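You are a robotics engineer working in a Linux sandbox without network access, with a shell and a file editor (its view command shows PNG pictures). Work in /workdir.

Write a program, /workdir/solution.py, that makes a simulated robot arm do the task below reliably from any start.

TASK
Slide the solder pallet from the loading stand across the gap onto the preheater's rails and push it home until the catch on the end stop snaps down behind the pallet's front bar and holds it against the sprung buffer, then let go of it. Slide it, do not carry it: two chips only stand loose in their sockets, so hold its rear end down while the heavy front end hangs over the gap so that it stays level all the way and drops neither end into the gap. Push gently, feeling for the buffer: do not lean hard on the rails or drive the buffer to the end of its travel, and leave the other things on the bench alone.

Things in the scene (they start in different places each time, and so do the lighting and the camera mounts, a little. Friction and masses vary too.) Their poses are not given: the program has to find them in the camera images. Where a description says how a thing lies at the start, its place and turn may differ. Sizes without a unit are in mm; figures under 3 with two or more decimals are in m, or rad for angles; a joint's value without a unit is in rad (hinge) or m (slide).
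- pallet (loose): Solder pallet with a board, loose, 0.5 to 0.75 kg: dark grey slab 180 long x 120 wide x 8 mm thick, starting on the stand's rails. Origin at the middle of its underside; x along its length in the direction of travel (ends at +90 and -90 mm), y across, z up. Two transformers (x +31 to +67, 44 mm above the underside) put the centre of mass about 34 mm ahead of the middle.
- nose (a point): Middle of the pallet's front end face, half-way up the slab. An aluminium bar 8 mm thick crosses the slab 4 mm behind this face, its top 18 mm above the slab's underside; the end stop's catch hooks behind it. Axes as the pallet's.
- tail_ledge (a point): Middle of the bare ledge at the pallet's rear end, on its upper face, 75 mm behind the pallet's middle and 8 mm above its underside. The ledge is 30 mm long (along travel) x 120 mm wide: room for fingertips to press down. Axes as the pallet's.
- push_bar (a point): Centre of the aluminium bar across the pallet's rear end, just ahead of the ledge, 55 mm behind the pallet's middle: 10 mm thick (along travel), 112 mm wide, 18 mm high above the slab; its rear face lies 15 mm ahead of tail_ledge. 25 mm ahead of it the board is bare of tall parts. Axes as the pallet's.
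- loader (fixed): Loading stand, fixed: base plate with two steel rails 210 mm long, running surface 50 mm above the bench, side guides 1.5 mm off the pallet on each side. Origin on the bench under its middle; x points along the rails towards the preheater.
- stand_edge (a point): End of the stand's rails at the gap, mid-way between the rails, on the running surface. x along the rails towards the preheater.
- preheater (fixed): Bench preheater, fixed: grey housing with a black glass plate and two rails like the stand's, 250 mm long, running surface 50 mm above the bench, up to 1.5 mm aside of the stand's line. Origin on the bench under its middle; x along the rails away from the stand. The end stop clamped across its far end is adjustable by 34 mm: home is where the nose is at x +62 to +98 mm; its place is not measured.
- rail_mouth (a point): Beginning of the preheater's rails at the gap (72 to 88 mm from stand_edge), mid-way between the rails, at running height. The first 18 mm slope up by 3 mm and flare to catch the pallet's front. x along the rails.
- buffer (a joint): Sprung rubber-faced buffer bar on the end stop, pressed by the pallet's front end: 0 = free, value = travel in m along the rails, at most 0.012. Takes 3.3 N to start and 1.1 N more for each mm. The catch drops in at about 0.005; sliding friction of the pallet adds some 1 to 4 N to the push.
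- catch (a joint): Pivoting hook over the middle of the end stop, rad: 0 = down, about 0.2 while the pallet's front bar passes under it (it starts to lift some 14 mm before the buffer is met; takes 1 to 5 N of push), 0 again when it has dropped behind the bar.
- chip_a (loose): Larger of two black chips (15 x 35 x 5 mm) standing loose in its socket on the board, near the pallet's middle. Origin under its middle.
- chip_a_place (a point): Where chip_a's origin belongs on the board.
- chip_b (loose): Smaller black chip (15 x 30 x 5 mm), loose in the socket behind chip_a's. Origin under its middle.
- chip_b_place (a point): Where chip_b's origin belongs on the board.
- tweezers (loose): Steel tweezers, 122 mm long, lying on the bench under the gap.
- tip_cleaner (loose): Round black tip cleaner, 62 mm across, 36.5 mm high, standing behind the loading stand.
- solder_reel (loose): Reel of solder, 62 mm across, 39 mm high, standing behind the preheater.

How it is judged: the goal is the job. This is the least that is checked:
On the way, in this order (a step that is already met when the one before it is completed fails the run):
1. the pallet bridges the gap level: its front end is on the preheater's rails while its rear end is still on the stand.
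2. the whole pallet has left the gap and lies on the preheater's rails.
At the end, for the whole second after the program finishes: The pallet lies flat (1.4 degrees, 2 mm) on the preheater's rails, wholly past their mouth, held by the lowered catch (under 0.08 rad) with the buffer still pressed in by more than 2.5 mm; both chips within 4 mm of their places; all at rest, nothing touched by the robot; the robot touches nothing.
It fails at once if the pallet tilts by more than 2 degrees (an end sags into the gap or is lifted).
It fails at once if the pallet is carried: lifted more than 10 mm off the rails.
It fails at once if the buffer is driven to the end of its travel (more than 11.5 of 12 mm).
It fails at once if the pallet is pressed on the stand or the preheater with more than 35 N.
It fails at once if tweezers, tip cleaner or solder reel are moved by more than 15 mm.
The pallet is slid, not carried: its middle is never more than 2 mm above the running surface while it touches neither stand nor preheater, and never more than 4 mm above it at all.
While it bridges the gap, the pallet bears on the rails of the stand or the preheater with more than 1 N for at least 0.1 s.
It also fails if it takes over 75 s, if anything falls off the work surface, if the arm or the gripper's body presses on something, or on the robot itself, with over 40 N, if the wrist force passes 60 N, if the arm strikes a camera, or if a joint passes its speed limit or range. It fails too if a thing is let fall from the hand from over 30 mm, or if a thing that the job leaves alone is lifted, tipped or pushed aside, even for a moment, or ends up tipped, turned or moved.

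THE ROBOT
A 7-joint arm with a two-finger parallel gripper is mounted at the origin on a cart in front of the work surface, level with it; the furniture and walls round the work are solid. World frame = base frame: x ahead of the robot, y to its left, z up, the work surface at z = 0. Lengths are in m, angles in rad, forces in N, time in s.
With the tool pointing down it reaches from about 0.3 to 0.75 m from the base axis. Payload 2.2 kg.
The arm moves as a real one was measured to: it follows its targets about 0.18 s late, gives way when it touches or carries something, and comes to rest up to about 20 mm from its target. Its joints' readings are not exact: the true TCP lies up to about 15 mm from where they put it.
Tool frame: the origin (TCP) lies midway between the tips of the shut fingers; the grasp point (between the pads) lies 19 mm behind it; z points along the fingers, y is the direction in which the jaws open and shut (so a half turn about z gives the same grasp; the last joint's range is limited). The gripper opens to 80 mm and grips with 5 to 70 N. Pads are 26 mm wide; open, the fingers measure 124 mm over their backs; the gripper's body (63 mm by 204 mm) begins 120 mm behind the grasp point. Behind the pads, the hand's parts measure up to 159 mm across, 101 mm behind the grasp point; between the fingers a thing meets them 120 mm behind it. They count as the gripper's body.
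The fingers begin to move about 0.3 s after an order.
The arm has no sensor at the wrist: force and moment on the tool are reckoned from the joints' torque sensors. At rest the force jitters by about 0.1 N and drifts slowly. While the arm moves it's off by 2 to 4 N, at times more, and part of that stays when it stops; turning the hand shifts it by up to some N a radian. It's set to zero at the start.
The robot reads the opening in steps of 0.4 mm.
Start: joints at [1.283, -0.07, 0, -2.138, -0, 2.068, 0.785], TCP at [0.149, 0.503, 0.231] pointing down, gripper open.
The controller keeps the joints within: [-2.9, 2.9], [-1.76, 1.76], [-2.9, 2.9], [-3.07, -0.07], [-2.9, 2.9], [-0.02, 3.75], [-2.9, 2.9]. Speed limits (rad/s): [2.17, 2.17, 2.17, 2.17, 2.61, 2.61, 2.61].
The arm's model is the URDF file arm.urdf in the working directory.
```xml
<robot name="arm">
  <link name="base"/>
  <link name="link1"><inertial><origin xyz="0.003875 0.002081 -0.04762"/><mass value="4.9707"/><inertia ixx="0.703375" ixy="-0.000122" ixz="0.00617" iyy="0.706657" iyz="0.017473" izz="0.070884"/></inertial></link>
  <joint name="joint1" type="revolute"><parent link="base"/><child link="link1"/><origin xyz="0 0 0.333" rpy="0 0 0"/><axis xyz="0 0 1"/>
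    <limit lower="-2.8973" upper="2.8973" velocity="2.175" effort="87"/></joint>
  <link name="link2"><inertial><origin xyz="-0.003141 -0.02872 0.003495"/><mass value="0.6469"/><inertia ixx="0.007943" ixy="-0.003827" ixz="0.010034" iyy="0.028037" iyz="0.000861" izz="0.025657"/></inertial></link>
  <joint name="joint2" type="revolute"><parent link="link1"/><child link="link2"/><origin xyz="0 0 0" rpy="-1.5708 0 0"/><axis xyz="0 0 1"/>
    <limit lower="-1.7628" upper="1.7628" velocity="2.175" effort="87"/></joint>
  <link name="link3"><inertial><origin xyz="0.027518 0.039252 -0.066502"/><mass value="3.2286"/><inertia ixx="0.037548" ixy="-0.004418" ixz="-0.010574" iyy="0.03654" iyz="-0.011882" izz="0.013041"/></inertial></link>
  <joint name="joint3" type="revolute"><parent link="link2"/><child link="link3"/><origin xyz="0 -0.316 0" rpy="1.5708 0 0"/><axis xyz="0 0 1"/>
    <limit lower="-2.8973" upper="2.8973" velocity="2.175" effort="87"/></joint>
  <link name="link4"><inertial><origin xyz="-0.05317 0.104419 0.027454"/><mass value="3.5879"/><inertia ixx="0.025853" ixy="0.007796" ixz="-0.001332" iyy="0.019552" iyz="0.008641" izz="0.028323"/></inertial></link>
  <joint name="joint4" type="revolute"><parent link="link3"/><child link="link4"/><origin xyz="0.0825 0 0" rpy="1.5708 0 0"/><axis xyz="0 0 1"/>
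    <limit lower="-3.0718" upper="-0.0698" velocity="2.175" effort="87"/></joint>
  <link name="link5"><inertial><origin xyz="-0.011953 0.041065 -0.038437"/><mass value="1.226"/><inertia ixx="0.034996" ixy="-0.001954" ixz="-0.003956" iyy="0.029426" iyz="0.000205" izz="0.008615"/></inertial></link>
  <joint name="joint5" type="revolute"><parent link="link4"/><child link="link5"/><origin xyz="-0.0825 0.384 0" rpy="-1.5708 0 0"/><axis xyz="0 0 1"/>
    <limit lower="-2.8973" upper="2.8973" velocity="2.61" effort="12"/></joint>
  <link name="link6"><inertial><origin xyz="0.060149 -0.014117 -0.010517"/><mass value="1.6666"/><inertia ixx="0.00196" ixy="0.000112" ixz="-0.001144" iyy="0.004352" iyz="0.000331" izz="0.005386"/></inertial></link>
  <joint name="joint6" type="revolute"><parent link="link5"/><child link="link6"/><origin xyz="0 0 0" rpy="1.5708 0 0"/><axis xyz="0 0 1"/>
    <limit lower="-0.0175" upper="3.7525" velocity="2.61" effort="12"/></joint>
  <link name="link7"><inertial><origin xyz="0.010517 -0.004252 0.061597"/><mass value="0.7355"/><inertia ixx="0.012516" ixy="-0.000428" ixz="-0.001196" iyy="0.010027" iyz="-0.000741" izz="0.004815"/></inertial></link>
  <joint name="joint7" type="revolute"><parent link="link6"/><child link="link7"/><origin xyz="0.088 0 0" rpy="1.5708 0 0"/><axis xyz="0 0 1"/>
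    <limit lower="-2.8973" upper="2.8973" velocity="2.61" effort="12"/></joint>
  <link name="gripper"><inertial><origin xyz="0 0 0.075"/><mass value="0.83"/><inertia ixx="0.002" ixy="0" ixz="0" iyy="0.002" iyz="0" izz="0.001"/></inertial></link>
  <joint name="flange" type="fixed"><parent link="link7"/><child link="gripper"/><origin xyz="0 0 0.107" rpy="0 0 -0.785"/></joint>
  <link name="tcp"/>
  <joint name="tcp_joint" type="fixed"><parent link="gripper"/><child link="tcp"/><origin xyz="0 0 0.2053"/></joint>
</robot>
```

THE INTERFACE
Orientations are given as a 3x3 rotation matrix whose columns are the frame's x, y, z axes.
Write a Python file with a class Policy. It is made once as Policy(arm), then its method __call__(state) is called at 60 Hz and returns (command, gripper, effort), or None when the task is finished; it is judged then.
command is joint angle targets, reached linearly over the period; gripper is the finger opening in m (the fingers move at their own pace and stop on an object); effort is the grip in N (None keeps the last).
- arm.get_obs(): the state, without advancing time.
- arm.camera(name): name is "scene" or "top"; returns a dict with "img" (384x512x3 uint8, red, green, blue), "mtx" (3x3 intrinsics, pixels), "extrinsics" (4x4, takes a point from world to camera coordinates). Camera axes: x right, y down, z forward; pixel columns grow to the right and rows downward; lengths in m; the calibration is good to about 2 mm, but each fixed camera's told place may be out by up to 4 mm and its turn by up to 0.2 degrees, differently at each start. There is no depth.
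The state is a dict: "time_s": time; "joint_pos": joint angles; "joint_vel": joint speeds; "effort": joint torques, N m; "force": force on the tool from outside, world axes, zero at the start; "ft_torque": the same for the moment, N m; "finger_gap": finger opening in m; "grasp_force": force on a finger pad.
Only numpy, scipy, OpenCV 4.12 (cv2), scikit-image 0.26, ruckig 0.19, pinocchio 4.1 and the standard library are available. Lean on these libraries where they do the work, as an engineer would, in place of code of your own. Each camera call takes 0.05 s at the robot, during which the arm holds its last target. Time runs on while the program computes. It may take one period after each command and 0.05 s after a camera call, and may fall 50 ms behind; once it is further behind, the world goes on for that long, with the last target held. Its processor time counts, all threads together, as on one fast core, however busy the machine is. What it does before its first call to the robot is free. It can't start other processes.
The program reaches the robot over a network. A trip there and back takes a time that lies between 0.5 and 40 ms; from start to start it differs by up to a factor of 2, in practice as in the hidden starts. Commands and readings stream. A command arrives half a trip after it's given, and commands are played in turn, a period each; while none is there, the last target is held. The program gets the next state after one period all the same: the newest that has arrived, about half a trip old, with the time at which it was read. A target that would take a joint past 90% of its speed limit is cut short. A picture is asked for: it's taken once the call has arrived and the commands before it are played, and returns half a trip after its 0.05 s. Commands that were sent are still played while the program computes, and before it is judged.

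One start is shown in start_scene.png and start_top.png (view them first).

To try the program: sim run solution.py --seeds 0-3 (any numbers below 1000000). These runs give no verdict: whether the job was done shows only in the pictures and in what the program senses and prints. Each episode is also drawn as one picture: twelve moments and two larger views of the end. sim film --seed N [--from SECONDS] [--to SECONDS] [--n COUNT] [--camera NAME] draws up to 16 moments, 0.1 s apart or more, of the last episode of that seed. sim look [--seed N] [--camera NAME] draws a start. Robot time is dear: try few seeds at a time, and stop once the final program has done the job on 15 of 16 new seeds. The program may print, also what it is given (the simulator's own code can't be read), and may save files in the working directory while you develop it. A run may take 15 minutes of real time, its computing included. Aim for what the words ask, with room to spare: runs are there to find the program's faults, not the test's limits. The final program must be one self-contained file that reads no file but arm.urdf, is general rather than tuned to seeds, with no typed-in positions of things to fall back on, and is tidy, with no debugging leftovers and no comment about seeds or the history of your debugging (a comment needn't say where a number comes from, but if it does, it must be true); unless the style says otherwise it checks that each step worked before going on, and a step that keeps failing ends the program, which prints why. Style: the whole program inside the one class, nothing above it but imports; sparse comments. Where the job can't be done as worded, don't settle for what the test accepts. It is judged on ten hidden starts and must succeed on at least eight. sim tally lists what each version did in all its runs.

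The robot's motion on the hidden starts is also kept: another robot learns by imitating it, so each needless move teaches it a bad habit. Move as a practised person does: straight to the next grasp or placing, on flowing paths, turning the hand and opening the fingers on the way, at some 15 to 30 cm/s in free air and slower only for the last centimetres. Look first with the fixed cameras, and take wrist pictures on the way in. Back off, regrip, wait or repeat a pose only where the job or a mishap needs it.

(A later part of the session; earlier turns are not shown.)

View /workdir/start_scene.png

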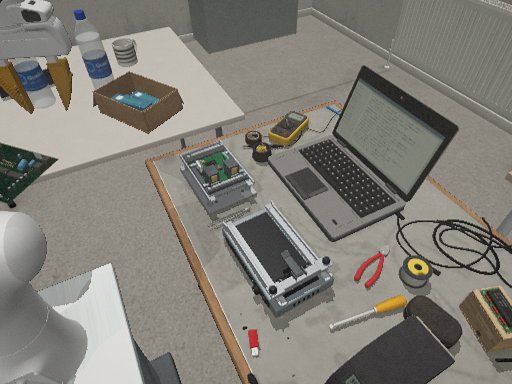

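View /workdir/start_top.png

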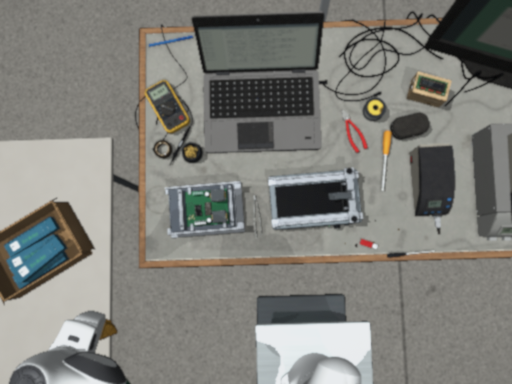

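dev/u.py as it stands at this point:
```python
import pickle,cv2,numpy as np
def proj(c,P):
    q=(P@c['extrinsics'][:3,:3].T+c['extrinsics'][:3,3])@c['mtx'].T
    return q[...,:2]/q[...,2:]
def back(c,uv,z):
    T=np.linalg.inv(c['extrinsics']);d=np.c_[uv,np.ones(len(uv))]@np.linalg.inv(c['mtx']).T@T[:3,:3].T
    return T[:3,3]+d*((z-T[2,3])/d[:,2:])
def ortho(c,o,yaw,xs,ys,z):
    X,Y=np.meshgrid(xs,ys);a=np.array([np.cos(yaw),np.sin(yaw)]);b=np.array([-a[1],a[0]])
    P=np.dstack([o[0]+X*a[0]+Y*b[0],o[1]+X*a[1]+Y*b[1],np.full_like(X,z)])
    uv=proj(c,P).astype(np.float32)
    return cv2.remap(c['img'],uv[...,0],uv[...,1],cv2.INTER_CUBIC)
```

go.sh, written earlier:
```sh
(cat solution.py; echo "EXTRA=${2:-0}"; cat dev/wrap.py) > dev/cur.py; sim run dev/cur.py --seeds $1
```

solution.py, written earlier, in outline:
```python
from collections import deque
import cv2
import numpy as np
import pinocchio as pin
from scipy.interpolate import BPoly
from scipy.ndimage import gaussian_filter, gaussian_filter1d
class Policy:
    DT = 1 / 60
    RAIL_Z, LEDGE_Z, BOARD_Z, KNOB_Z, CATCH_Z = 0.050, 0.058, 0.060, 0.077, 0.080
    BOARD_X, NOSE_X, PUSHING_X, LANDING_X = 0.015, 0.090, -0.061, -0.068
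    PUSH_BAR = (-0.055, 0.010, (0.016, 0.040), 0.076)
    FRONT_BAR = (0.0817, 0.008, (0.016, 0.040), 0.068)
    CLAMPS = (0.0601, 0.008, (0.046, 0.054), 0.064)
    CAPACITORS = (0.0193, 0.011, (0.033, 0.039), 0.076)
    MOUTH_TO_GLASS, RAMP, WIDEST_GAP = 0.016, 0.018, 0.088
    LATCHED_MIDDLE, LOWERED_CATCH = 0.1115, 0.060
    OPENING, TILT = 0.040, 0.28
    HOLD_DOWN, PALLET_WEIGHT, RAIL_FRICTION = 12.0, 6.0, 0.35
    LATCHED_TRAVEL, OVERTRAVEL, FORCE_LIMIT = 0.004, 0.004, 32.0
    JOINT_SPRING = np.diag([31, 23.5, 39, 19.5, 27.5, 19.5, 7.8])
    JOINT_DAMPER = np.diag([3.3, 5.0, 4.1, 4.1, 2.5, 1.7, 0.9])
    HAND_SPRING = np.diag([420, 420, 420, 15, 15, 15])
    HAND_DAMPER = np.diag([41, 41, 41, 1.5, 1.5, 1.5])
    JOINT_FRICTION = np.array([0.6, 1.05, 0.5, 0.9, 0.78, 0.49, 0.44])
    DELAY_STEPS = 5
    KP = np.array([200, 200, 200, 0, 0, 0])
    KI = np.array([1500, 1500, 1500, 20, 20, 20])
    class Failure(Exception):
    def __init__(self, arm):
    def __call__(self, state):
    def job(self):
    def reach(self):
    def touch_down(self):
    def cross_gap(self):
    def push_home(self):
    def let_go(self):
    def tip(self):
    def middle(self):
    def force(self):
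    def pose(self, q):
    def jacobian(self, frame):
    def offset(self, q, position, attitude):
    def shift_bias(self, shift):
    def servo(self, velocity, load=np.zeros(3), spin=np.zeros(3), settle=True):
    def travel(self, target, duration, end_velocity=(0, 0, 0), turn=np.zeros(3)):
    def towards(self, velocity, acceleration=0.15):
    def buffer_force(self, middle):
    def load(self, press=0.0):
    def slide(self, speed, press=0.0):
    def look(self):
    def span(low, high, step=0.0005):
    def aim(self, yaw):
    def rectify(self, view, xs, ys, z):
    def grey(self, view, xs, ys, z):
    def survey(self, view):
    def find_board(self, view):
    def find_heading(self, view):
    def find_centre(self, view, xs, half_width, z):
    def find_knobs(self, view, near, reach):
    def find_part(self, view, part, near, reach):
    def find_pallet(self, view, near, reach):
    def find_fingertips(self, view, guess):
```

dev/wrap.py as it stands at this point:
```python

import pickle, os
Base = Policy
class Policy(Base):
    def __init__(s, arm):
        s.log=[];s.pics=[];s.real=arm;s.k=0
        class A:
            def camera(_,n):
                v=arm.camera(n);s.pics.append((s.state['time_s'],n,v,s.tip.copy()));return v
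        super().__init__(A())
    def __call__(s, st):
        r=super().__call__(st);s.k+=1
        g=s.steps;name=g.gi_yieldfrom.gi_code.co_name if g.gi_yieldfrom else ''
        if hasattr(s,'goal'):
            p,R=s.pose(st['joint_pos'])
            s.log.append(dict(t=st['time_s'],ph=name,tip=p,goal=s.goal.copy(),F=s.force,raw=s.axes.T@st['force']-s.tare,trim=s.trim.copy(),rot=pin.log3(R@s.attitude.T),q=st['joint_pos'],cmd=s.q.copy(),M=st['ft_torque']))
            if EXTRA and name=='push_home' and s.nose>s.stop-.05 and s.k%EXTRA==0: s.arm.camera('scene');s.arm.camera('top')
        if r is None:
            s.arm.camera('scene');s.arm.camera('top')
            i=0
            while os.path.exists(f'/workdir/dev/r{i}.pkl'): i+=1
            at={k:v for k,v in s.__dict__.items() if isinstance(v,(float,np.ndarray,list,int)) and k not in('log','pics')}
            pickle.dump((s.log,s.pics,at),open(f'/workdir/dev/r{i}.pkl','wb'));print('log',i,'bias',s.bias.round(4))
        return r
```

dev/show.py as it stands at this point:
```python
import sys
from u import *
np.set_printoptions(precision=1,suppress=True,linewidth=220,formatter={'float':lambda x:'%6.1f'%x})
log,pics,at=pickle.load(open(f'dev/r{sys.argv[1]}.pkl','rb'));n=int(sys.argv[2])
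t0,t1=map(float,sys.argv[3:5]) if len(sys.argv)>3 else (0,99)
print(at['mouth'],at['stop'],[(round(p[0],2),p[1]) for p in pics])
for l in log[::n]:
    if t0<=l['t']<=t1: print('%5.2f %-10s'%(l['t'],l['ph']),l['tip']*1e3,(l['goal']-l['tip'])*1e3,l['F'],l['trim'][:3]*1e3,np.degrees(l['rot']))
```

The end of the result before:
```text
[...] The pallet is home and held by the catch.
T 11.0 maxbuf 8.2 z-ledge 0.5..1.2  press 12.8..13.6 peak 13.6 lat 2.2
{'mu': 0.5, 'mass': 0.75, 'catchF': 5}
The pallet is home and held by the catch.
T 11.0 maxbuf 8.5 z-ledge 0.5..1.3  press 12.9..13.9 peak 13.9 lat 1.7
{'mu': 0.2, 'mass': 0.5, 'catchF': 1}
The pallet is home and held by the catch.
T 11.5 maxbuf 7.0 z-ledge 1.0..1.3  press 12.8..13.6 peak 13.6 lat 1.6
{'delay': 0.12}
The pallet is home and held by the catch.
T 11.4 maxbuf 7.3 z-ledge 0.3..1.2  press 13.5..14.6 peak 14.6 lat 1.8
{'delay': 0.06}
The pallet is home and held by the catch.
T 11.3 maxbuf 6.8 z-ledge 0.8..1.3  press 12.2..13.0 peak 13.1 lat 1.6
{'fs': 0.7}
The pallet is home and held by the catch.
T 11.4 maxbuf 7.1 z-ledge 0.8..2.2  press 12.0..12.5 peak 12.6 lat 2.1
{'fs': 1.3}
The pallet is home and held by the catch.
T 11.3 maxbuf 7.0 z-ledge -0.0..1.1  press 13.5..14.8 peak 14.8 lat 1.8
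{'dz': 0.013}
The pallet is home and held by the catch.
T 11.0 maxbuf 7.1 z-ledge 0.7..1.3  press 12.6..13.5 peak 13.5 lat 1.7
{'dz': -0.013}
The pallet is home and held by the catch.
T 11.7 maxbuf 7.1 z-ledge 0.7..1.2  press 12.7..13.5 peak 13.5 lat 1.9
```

```bash
cd /workdir; sed -i "s/s.state\['time_s'\],n,v,s.tip.copy())/s.state['time_s'],n,v,s.tip.copy(),s.bias.copy())/; s/s.arm.camera('scene');s.arm.camera('top')$/&/" dev/wrap.py
python - <<'E'
s=open('/workdir/dev/wrap.py').read()
s=s.replace("        super().__init__(A())","            def get_obs(_): return arm.get_obs()\n        super().__init__(A())")
s=s.replace("goal=s.goal.copy(),","goal=s.goal.copy(),err=s.error.copy(),bias=s.bias.copy(),").replace("            s.arm.camera('scene');s.arm.camera('top')\n            i=0","            s.arm.camera('scene')\n            i=0")
open('/workdir/dev/wrap.py','w').write(s)
s=open('/workdir/dev/show.py').read()
s=s.replace("(l['goal']-l['tip'])*1e3","l['err'][:3]*1e3").replace("l['trim'][:3]*1e3","l['trim'][:3]")
open('/workdir/dev/show.py','w').write(s)
E
cat > dev/sum.py <<'E'
import sys;sys.path.insert(0,'.')
from u import *
from solution import Policy
np.set_printoptions(precision=1,suppress=True,linewidth=220)
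ims=[]
for r in range(int(sys.argv[1]),int(sys.argv[2])+1):
    log,pics,at=pickle.load(open(f'dev/r{r}.pkl','rb'));p=Policy(None);p.__dict__.update(at)
    A=lambda k:np.array([l[k] for l in log]);t,tip,F,ph,B=A('t'),A('tip')*1e3,A('F'),A('ph'),A('bias')*1e3
    mid=tip[:,0]+61;mo=p.mouth*1e3;ho=p.home*1e3;on=(ph=='cross_gap')|(ph=='push_home')
    i0=np.argmax(ph=='cross_gap');w=on&(mid+90>mo-50)&(mid+90<mo+18);zp=np.median(tip[w,2]);w2=on&(mid+90>mo+18)&(mid<ho-20);w3=on&(mid-90>mo-90)&(mid-90<mo-40);w4=(t>t[i0])&(mid>ho-20)&((ph=='push_home')|(mid>ho-1))
    tops=[q for q in pics if q[1]=='top'];pal=[(p.find_pallet(q[2],p.home,.007)-p.home)*1e3 for q in tops[3:]]
    drag=np.median(-F[(ph=='push_home')&(mid<ho-45),0]);ih=np.argmax(ph=='let_go')
    print(f'r{r} T{t[-1]:.1f} pics{len(tops)} bias{B[i0]} re{B[-1,0]-B[i0,0]:.1f} land x{tip[i0,0]:.1f} z{zp:.1f} press{F[w,2].min():.1f}..{F[:,2].max():.1f} pushmax{-F[w,0].min():.1f} lat{abs(F[on,1]).max():.1f} | dz rel{tip[w2,2].max()-zp:.1f} crit{tip[w3,2].min()-zp:.1f}..{tip[w3,2].max()-zp:.1f} Fz{F[w3,2].min():.1f}..{F[w3,2].max():.1f} end{tip[w4,2].min()-zp:.1f}..{tip[w4,2].max()-zp:.1f} | drag{drag:.1f} Fend{-F[w4,0].min():.1f} fk{mid[w4].max()-ho:.1f} seen',np.array(pal),[int(p.catch_is_down(q[2])) for q in tops[3:]])
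    v=pics[-1][2];im=np.uint8(p.rectify(v,p.span(p.stop-.23,p.stop+.025,.0005),p.span(-.085,.085,.0005),.068))[...,::-1].copy();cv2.putText(im,f'r{r}',(5,20),0,.7,(0,255,255),2)
    im2=np.uint8(p.rectify(tops[-1][2],p.span(p.stop-.23,p.stop+.025,.0005),p.span(-.085,.085,.0005),.068))[...,::-1]
    ims.append(np.hstack([im,im2]))
n=min(3,len(ims))
while len(ims)%n:ims.append(0*ims[0])
cv2.imwrite('dev/ends.png',np.vstack([np.hstack(ims[i:i+n]) for i in range(0,len(ims),n)]))
E
sh dev/go.sh 1; python dev/show.py 1 6 2 20; python dev/sum.py 1 1
```

```text
seed 1: ran (12.39 s)
  peaks (forces smoothed over 0.04 s; joint_speed as a share of its limit): {'wrist_N': 15.42, 'joint_speed': 0.27}
  printed:
    The pallet is home and held by the catch.
    log 1 bias [ 0.0013 -0.0117  0.    ]
seed 1 drawn, picture: /workdir/pics/film_11_1.png
1 run
0.17900000000000005 0.4055 [(0.0, 'top'), (2.38, 'top'), (8.34, 'top'), (9.58, 'top'), (10.89, 'top'), (10.98, 'scene')]
 2.08 reach      [ -77.1   -6.3  132.1] [  -1.5   -3.6    0.6] [  -2.0    1.6    0.8] [   1.3    1.8    1.3] [   0.2   -0.1    0.1]
 2.17 reach      [ -73.0   -0.8  126.0] [  -1.8   -3.3    0.9] [  -1.7    1.0   -0.3] [   1.1    1.2    1.4] [   0.1   -0.2    0.3]
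 2.27 reach      [ -71.1    1.7  120.4] [  -1.7   -2.7    1.0] [  -1.9    1.4   -0.4] [   0.8    0.8    1.5] [  -0.1   -0.3    0.4]
 2.38 touch_down [ -69.9   -9.5  115.5] [  -0.2   -2.0    0.5] [  -2.4    1.0   -0.5] [   0.6    0.4    1.6] [  -0.2   -0.3    0.5]
 2.58 touch_down [ -70.6  -10.6  106.6] [  -0.2   -1.1   -0.2] [  -3.2    0.4   -0.8] [   0.6    0.2    1.7] [  -0.2   -0.2    0.5]
 2.67 touch_down [ -70.6  -11.1  102.6] [   0.0    0.0   -1.3] [  -3.2    0.4   -0.5] [   0.6    0.1    1.5] [  -0.2   -0.1    0.4]
 2.77 touch_down [ -70.6  -10.5   97.2] [   0.4    1.3   -1.0] [  -3.4    0.0   -0.6] [   0.6    0.2    1.3] [  -0.2   -0.1    0.4]
 2.88 touch_down [ -69.8   -8.4   90.9] [   0.3    2.1    0.3] [  -3.6    0.0   -0.7] [   0.7    0.5    1.3] [  -0.3   -0.2    0.4]
 2.98 touch_down [ -68.6   -4.6   84.9] [  -0.2    1.3    1.6] [  -3.2   -0.5   -0.5] [   0.7    0.8    1.5] [  -0.2   -0.2    0.3]
 3.08 touch_down [ -67.7   -0.3   80.0] [  -0.6   -0.7    2.1] [  -3.1    0.1    0.2] [   0.6    0.8    1.8] [  -0.1   -0.2    0.3]
 3.17 touch_down [ -67.4    2.4   76.5] [  -0.7   -2.4    1.9] [   0.0    0.0    0.0] [   0.5    0.5    2.1] [  -0.0   -0.1    0.2]
 3.27 touch_down [ -67.7    2.7   73.8] [  -0.3   -2.7    1.1] [   0.1    0.1    0.1] [   0.5    0.1    2.3] [  -0.1   -0.1    0.2]
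 3.38 touch_down [ -67.8    2.3   71.4] [  -0.2   -2.3   -0.1] [  -0.1   -0.3    0.4] [   0.4   -0.3    2.3] [  -0.1   -0.1    0.2]
 3.48 touch_down [ -67.5    1.4   68.4] [  -0.5   -1.4   -0.6] [  -0.1   -0.3    0.9] [   0.4   -0.5    2.3] [  -0.1   -0.1    0.1]
 3.58 touch_down [ -67.3    0.4   64.9] [  -0.7   -0.4   -0.5] [  -0.5    0.7    0.2] [   0.3   -0.6    2.2] [  -0.2   -0.1    0.0]
 3.67 touch_down [ -67.2    0.4   62.1] [  -0.7   -0.4   -1.3] [   0.1    0.6    3.9] [   0.2   -0.7    2.1] [  -0.2   -0.1    0.0]
 3.77 cross_gap  [ -67.3    0.5   62.2] [  -0.7   -0.4   -4.9] [   0.1   -0.3    5.7] [   0.1   -0.7    1.6] [  -0.1   -0.1   -0.1]
 3.88 cross_gap  [ -67.1    0.4   62.1] [  -0.3   -0.4    0.1] [  -0.4   -0.5    6.1] [   0.0   -0.8    1.4] [  -0.1   -0.1   -0.1]
 3.98 cross_gap  [ -65.6    0.1   61.8] [   0.3   -0.1    0.3] [  -3.8    0.7    8.2] [  -0.0   -0.8    1.5] [  -0.1   -0.1   -0.2]
 4.08 cross_gap  [ -64.6    0.0   61.4] [   3.0    0.0    0.4] [  -6.1    0.6    9.6] [   0.2   -0.8    1.5] [  -0.0    0.1   -0.1]
 4.17 cross_gap  [ -61.9    0.0   61.1] [   5.4    0.0    0.2] [  -7.6    0.6   11.7] [   0.9   -0.8    1.6] [   0.1    0.2   -0.1]
 4.28 cross_gap  [ -55.3    0.3   61.2] [   5.2   -0.3   -0.1] [  -7.5    0.7   12.2] [   1.8   -0.8    1.6] [   0.1    0.1    0.1]
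 4.38 cross_gap  [ -45.6    0.5   61.2] [   2.0   -0.5   -0.0] [  -7.4   -0.2   12.4] [   2.3   -0.9    1.6] [   0.0   -0.2    0.1]
 4.47 cross_gap  [ -35.7    0.6   61.2] [  -1.4   -0.5   -0.0] [  -5.8   -0.3   12.3] [   2.3   -1.0    1.6] [  -0.1   -0.5    0.0]
 4.58 cross_gap  [ -27.7    0.5   61.2] [  -2.9   -0.5   -0.0] [  -5.2    0.4   12.1] [   1.9   -1.0    1.6] [  -0.1   -0.5   -0.0]
 4.67 cross_gap  [ -22.1    0.4   61.2] [  -2.0   -0.4    0.0] [  -5.0    0.1   12.8] [   1.5   -1.1    1.6] [  -0.1   -0.4   -0.1]
 4.78 cross_gap  [ -17.9    0.3   61.1] [   0.3   -0.3    0.0] [  -5.8    0.2   13.1] [   1.4   -1.1    1.6] [  -0.0   -0.2   -0.0]
 4.88 cross_gap  [ -13.2    0.2   61.1] [   2.1   -0.1    0.0] [  -5.9    0.8   13.9] [   1.6   -1.2    1.6] [   0.0   -0.1    0.0]
 4.97 cross_gap  [  -7.0    0.1   61.0] [   2.4   -0.0    0.0] [  -5.4    0.7   13.9] [   2.0   -1.2    1.6] [   0.0   -0.1    0.0]
 5.08 cross_gap  [   0.7    0.1   61.1] [   1.2   -0.0   -0.0] [  -5.4    0.8   14.1] [   2.3   -1.2    1.6] [  -0.0   -0.2    0.0]
 5.17 cross_gap  [   8.9    0.1   61.1] [  -0.5   -0.1   -0.0] [  -5.9    1.2   15.0] [   2.3   -1.2    1.6] [  -0.1   -0.3   -0.0]
 5.28 cross_gap  [  16.4    0.2   61.1] [  -1.5   -0.1    0.0] [  -6.5    1.4   15.0] [   2.1   -1.2    1.6] [  -0.1   -0.4   -0.1]
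 5.38 cross_gap  [  22.6    0.1   61.0] [  -1.2   -0.0    0.0] [  -6.5    1.2   15.1] [   1.9   -1.2    1.6] [  -0.1   -0.3   -0.1]
 5.47 cross_gap  [  28.0   -0.0   61.0] [  -0.1    0.1    0.0] [  -5.9    0.8   15.3] [   1.8   -1.2    1.6] [  -0.1   -0.2   -0.1]
 5.58 cross_gap  [  33.4   -0.1   61.0] [   1.0    0.1    0.0] [  -6.0    0.9   15.2] [   1.9   -1.2    1.6] [  -0.1   -0.1   -0.0]
 5.67 cross_gap  [  39.6   -0.1   61.0] [   1.3    0.2    0.0] [  -6.3   -0.0   14.9] [   2.1   -1.2    1.6] [  -0.0   -0.1   -0.0]
 5.78 cross_gap  [  46.2   -0.1   60.9] [   1.2    0.2    0.0] [  -6.1   -0.0   15.1] [   2.3   -1.1    1.6] [  -0.1   -0.1    0.0]
 5.88 cross_gap  [  52.9   -0.2   60.9] [   1.0    0.3    0.0] [  -5.5   -0.1   14.8] [   2.4   -1.1    1.6] [  -0.1   -0.2    0.0]
 5.97 cross_gap  [  60.5   -0.2   61.0] [  -0.9    0.3    0.4] [  -5.7   -0.8   14.2] [   2.4   -1.1    1.6] [  -0.1   -0.3    0.0]
 6.08 cross_gap  [  66.9   -0.3   61.3] [  -1.8    0.3    0.6] [  -4.6   -0.4   11.9] [   2.2   -1.0    1.7] [  -0.2   -0.3    0.0]
 6.17 cross_gap  [  72.2   -0.2   61.6] [  -1.5    0.3    0.8] [  -4.1   -0.6    9.1] [   1.9   -1.0    1.8] [  -0.2   -0.3    0.0]
 6.28 cross_gap  [  76.6   -0.2   62.0] [  -0.5    0.3    1.0] [  -3.7   -1.1    6.6] [   1.8   -0.9    2.0] [  -0.1   -0.2    0.0]
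 6.38 cross_gap  [  81.3   -0.3   62.4] [   0.4    0.4    1.0] [  -3.3   -1.6    3.8] [   1.8   -0.9    2.1] [  -0.1   -0.2    0.0]
 6.47 cross_gap  [  86.3   -0.4   62.8] [   0.8    0.5    0.6] [  -2.7   -1.1    1.7] [   1.9   -0.8    2.2] [  -0.1   -0.2    0.0]
 6.58 cross_gap  [  92.2   -0.6   63.1] [   0.4    0.6    0.3] [  -2.4    0.2    0.4] [   2.0   -0.7    2.3] [  -0.2   -0.2    0.0]
 6.67 cross_gap  [  98.6   -0.6   63.0] [  -0.4    0.6    0.4] [  -2.3    0.8    0.9] [   2.0   -0.6    2.3] [  -0.2   -0.3    0.0]
 6.78 cross_gap  [ 104.5   -0.4   63.0] [  -0.8    0.5    0.4] [  -2.0    0.4    1.2] [   1.9   -0.6    2.4] [  -0.2   -0.3   -0.0]
 6.88 cross_gap  [ 109.8   -0.5   63.0] [  -0.7    0.5    0.4] [  -2.5    0.8    0.9] [   1.8   -0.5    2.5] [  -0.2   -0.2   -0.0]
 6.97 push_home  [ 114.7   -0.5   63.0] [  -0.1    0.5    0.4] [  -2.7    1.4    1.0] [   1.7   -0.4    2.5] [  -0.2   -0.2   -0.0]
 7.08 push_home  [ 119.7   -0.5   63.0] [   0.6    0.6    0.4] [  -2.0    1.7    0.9] [   1.8   -0.3    2.6] [  -0.1   -0.1    0.0]
 7.17 push_home  [ 125.4   -0.5   63.0] [   1.6    0.6    0.4] [  -1.9    0.7    0.8] [   2.0   -0.3    2.6] [  -0.1   -0.1    0.0]
 7.28 push_home  [ 132.8    0.1   63.2] [   1.3   -0.0    0.2] [  -1.3    0.7    0.5] [   2.2   -0.2    2.7] [  -0.1   -0.2    0.0]
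 7.38 push_home  [ 141.2    0.5   63.1] [  -0.2   -0.4    0.3] [  -0.8    0.3    1.1] [   2.2   -0.3    2.7] [  -0.0   -0.2   -0.0]
 7.47 push_home  [ 149.3    0.5   63.1] [  -1.3   -0.5    0.3] [  -0.7   -0.5    0.7] [   2.1   -0.3    2.8] [  -0.1   -0.3   -0.1]
 7.58 push_home  [ 156.4    0.2   63.1] [  -1.3   -0.2    0.3] [  -1.2   -0.8    1.1] [   1.9   -0.4    2.8] [  -0.1   -0.2   -0.1]
 7.67 push_home  [ 162.4   -0.1   63.1] [  -0.3    0.1    0.3] [  -1.2    0.0    0.7] [   1.8   -0.4    2.8] [  -0.1   -0.2   -0.1]
 7.78 push_home  [ 168.2   -0.3   63.1] [   0.8    0.3    0.3] [  -1.4    0.7    1.5] [   1.8   -0.3    2.9] [  -0.1   -0.1   -0.0]
 7.88 push_home  [ 174.7   -0.5   63.1] [   1.4    0.5    0.3] [  -1.5    0.6    1.3] [   2.0   -0.3    2.9] [  -0.1   -0.1   -0.0]
 7.97 push_home  [ 182.0   -0.7   63.1] [   1.1    0.8    0.3] [  -0.8    0.8    1.3] [   2.2   -0.2    3.0] [  -0.1   -0.1   -0.0]
 8.07 push_home  [ 189.8   -0.9   63.1] [   0.3    1.0    0.3] [  -1.0    0.7    1.7] [   2.3   -0.0    3.0] [  -0.2   -0.2   -0.0]
 8.18 push_home  [ 197.4   -1.1   63.2] [  -0.7    1.1    0.2] [  -1.4    0.7    2.0] [   2.2    0.1    3.0] [  -0.2   -0.2   -0.0]
 8.28 push_home  [ 204.0   -1.2   63.2] [  -1.9    1.2    0.2] [  -1.4   -0.1    1.5] [   2.0    0.3    3.1] [  -0.2   -0.2   -0.0]
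 8.47 push_home  [ 210.1   -0.9   63.2] [  -1.8    1.0    0.2] [  -1.1   -1.0    1.7] [   1.7    0.5    3.1] [  -0.2   -0.1   -0.0]
 8.57 push_home  [ 210.5   -0.8   63.2] [   0.5    0.9    0.2] [  -1.6   -1.6    2.0] [   1.7    0.6    3.1] [  -0.1   -0.1   -0.0]
 8.67 push_home  [ 211.4   -0.7   63.1] [   2.1    0.8    0.3] [  -2.3   -2.0    2.3] [   1.9    0.7    3.2] [  -0.2   -0.1    0.0]
 8.77 push_home  [ 213.9   -0.6   63.2] [   2.0    0.7    0.2] [  -2.5   -2.0    2.1] [   2.2    0.8    3.2] [  -0.2   -0.0   -0.0]
 8.87 push_home  [ 216.9   -0.5   63.1] [   1.6    0.6    0.3] [  -3.9   -2.8    2.7] [   2.5    0.9    3.2] [  -0.2    0.0   -0.0]
 8.97 push_home  [ 218.4   -0.6   63.2] [   2.5    0.6    0.2] [  -4.7   -3.3    2.7] [   2.8    1.0    3.3] [  -0.2    0.1    0.0]
 9.07 push_home  [ 219.7   -0.6   63.1] [   3.8    0.6    0.3] [  -5.3   -3.2    2.4] [   3.3    1.1    3.3] [  -0.2    0.1    0.0]
 9.17 push_home  [ 221.3   -0.6   63.2] [   4.6    0.7    0.2] [  -5.4   -3.2    2.6] [   3.9    1.2    3.4] [  -0.2    0.1    0.1]
 9.27 push_home  [ 223.9   -0.6   63.2] [   4.6    0.6    0.2] [  -5.1   -3.0    2.3] [   4.6    1.3    3.4] [  -0.2    0.1    0.1]
 9.37 push_home  [ 230.2   -0.6   63.3] [   0.7    0.6    0.1] [  -4.8   -2.7    1.5] [   5.0    1.4    3.4] [  -0.2   -0.2    0.0]
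 9.47 push_home  [ 235.9   -0.7   63.2] [  -2.9    0.8    0.2] [  -9.5   -3.0    1.3] [   4.8    1.5    3.4] [  -0.3   -0.3    0.0]
 9.57 push_home  [ 238.6   -0.8   63.2] [  -4.5    0.9    0.2] [ -11.4   -2.7    1.2] [   4.8    1.5    3.4] [  -0.4   -0.3    0.0]
 9.76 let_go     [ 238.7   -0.8   63.2] [  -4.8    0.9    0.2] [ -12.3   -2.7    1.5] [   2.9    1.5    3.4] [  -0.4   -0.3    0.1]
 9.86 let_go     [ 237.8   -0.8   63.2] [  -4.9    0.8    0.2] [  -9.4   -2.3    1.4] [   1.8    1.5    3.4] [  -0.4   -0.3    0.2]
 9.96 let_go     [ 234.7   -0.6   63.2] [  -4.5    0.7    0.2] [  -5.8   -2.7    1.0] [   1.1    1.5    3.4] [  -0.3   -0.3    0.2]
10.06 let_go     [ 232.1    0.8   64.2] [  -5.7   -0.7   -0.8] [   0.6   -0.8    0.4] [   0.6    1.5    3.4] [  -0.1   -0.3    0.1]
10.16 let_go     [ 227.6    3.7   66.0] [  -5.2   -3.6   -2.6] [   2.0    0.5    0.9] [  -0.1    1.2    3.2] [   0.3   -0.1    0.1]
10.26 let_go     [ 220.9    5.0   66.7] [  -2.7   -5.0   -2.5] [   2.4    1.4    0.5] [  -0.7    0.5    2.8] [   0.5    0.2    0.1]
10.36 let_go     [ 211.9    4.1   67.1] [   0.9   -4.1    2.0] [   2.2    1.4    0.1] [  -0.8   -0.2    2.7] [   0.5    0.5    0.1]
10.46 let_go     [ 203.6    1.3   71.3] [   2.9   -1.2    7.2] [   1.7    1.5   -0.0] [  -0.4   -0.6    3.5] [   0.1    0.6    0.1]
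10.56 let_go     [ 197.1   -0.8   82.0] [   2.7    0.9    8.9] [   0.5    1.3   -0.4] [  -0.0   -0.6    4.8] [  -0.1    0.5   -0.0]
10.66 let_go     [ 192.3   -0.4   97.8] [   1.6    0.5    5.4] [   1.0    1.5   -0.8] [   0.3   -0.4    5.9] [  -0.1    0.4   -0.0]
10.76 let_go     [ 189.0    1.5  114.1] [   0.8   -1.4   -1.4] [   1.5    1.5    0.1] [   0.5   -0.5    6.1] [   0.2    0.2   -0.0]
10.86 let_go     [ 187.0    2.5  125.2] [   0.7   -2.4   -7.6] [   0.9    2.2    1.4] [   0.6   -0.9    5.3] [   0.4    0.2   -0.0]
r1 T10.9 pics5 bias[  1.3 -11.7   0. ] re0.0 land x-67.3 z61.0 press12.7..15.4 pushmax6.7 lat3.3 | dz rel2.1 crit2.0..2.1 Fz0.5..1.3 end2.1..3.1 | drag1.3 Fend12.4 fk5.7 seen [4.3 1. ] [1, 1]
```

View /workdir/dev/ends.png

```bash
cd /workdir; sh dev/go.sh 2-4 | grep -v drawn; python dev/sum.py 2 4
```

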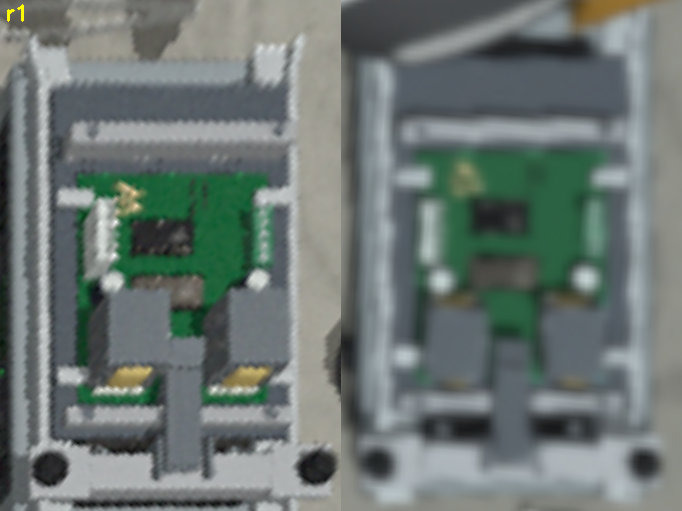

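```text
seed 2: ran (12.32 s)
  peaks (forces smoothed over 0.04 s; joint_speed as a share of its limit): {'wrist_N': 16.12, 'joint_speed': 0.25}
  printed:
    The pallet is home and held by the catch.
    log 4 bias [ 0.0058 -0.0063  0.    ]
seed 3: ran (12.28 s)
  peaks (forces smoothed over 0.04 s; joint_speed as a share of its limit): {'wrist_N': 15.73, 'joint_speed': 0.25}
  printed:
    The pallet is home and held by the catch.
    log 2 bias [ 0.0105 -0.0108  0.    ]
seed 4: ran (12.04 s)
  peaks (forces smoothed over 0.04 s; joint_speed as a share of its limit): {'wrist_N': 15.51, 'joint_speed': 0.26}
  printed:
    The pallet is home and held by the catch.
    log 3 bias [ 0.0048 -0.0133  0.    ]
3 run
r2 T10.8 pics5 bias[ 10.5 -10.8   0. ] re0.0 land x-67.6 z60.9 press12.7..14.9 pushmax10.4 lat7.0 | dz rel2.3 crit2.0..2.3 Fz0.1..2.2 end2.1..2.8 | drag3.7 Fend15.4 fk6.6 seen [5.  1.3] [1, 1]
r3 T10.6 pics5 bias[  5.  -13.3   0. ] re-0.2 land x-67.7 z61.2 press11.2..12.7 pushmax9.1 lat3.0 | dz rel2.1 crit2.0..2.1 Fz-1.7..0.0 end1.9..3.2 | drag1.8 Fend13.1 fk4.7 seen [3.5 0.8] [1, 1]
r4 T10.8 pics5 bias[ 1.8 -6.3  0. ] re4.0 land x-68.1 z61.1 press14.2..16.4 pushmax9.8 lat3.9 | dz rel2.1 crit2.0..2.1 Fz-0.2..1.7 end1.9..2.9 | drag4.0 Fend12.7 fk5.0 seen [ 3.  -0.2] [1, 1]
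```

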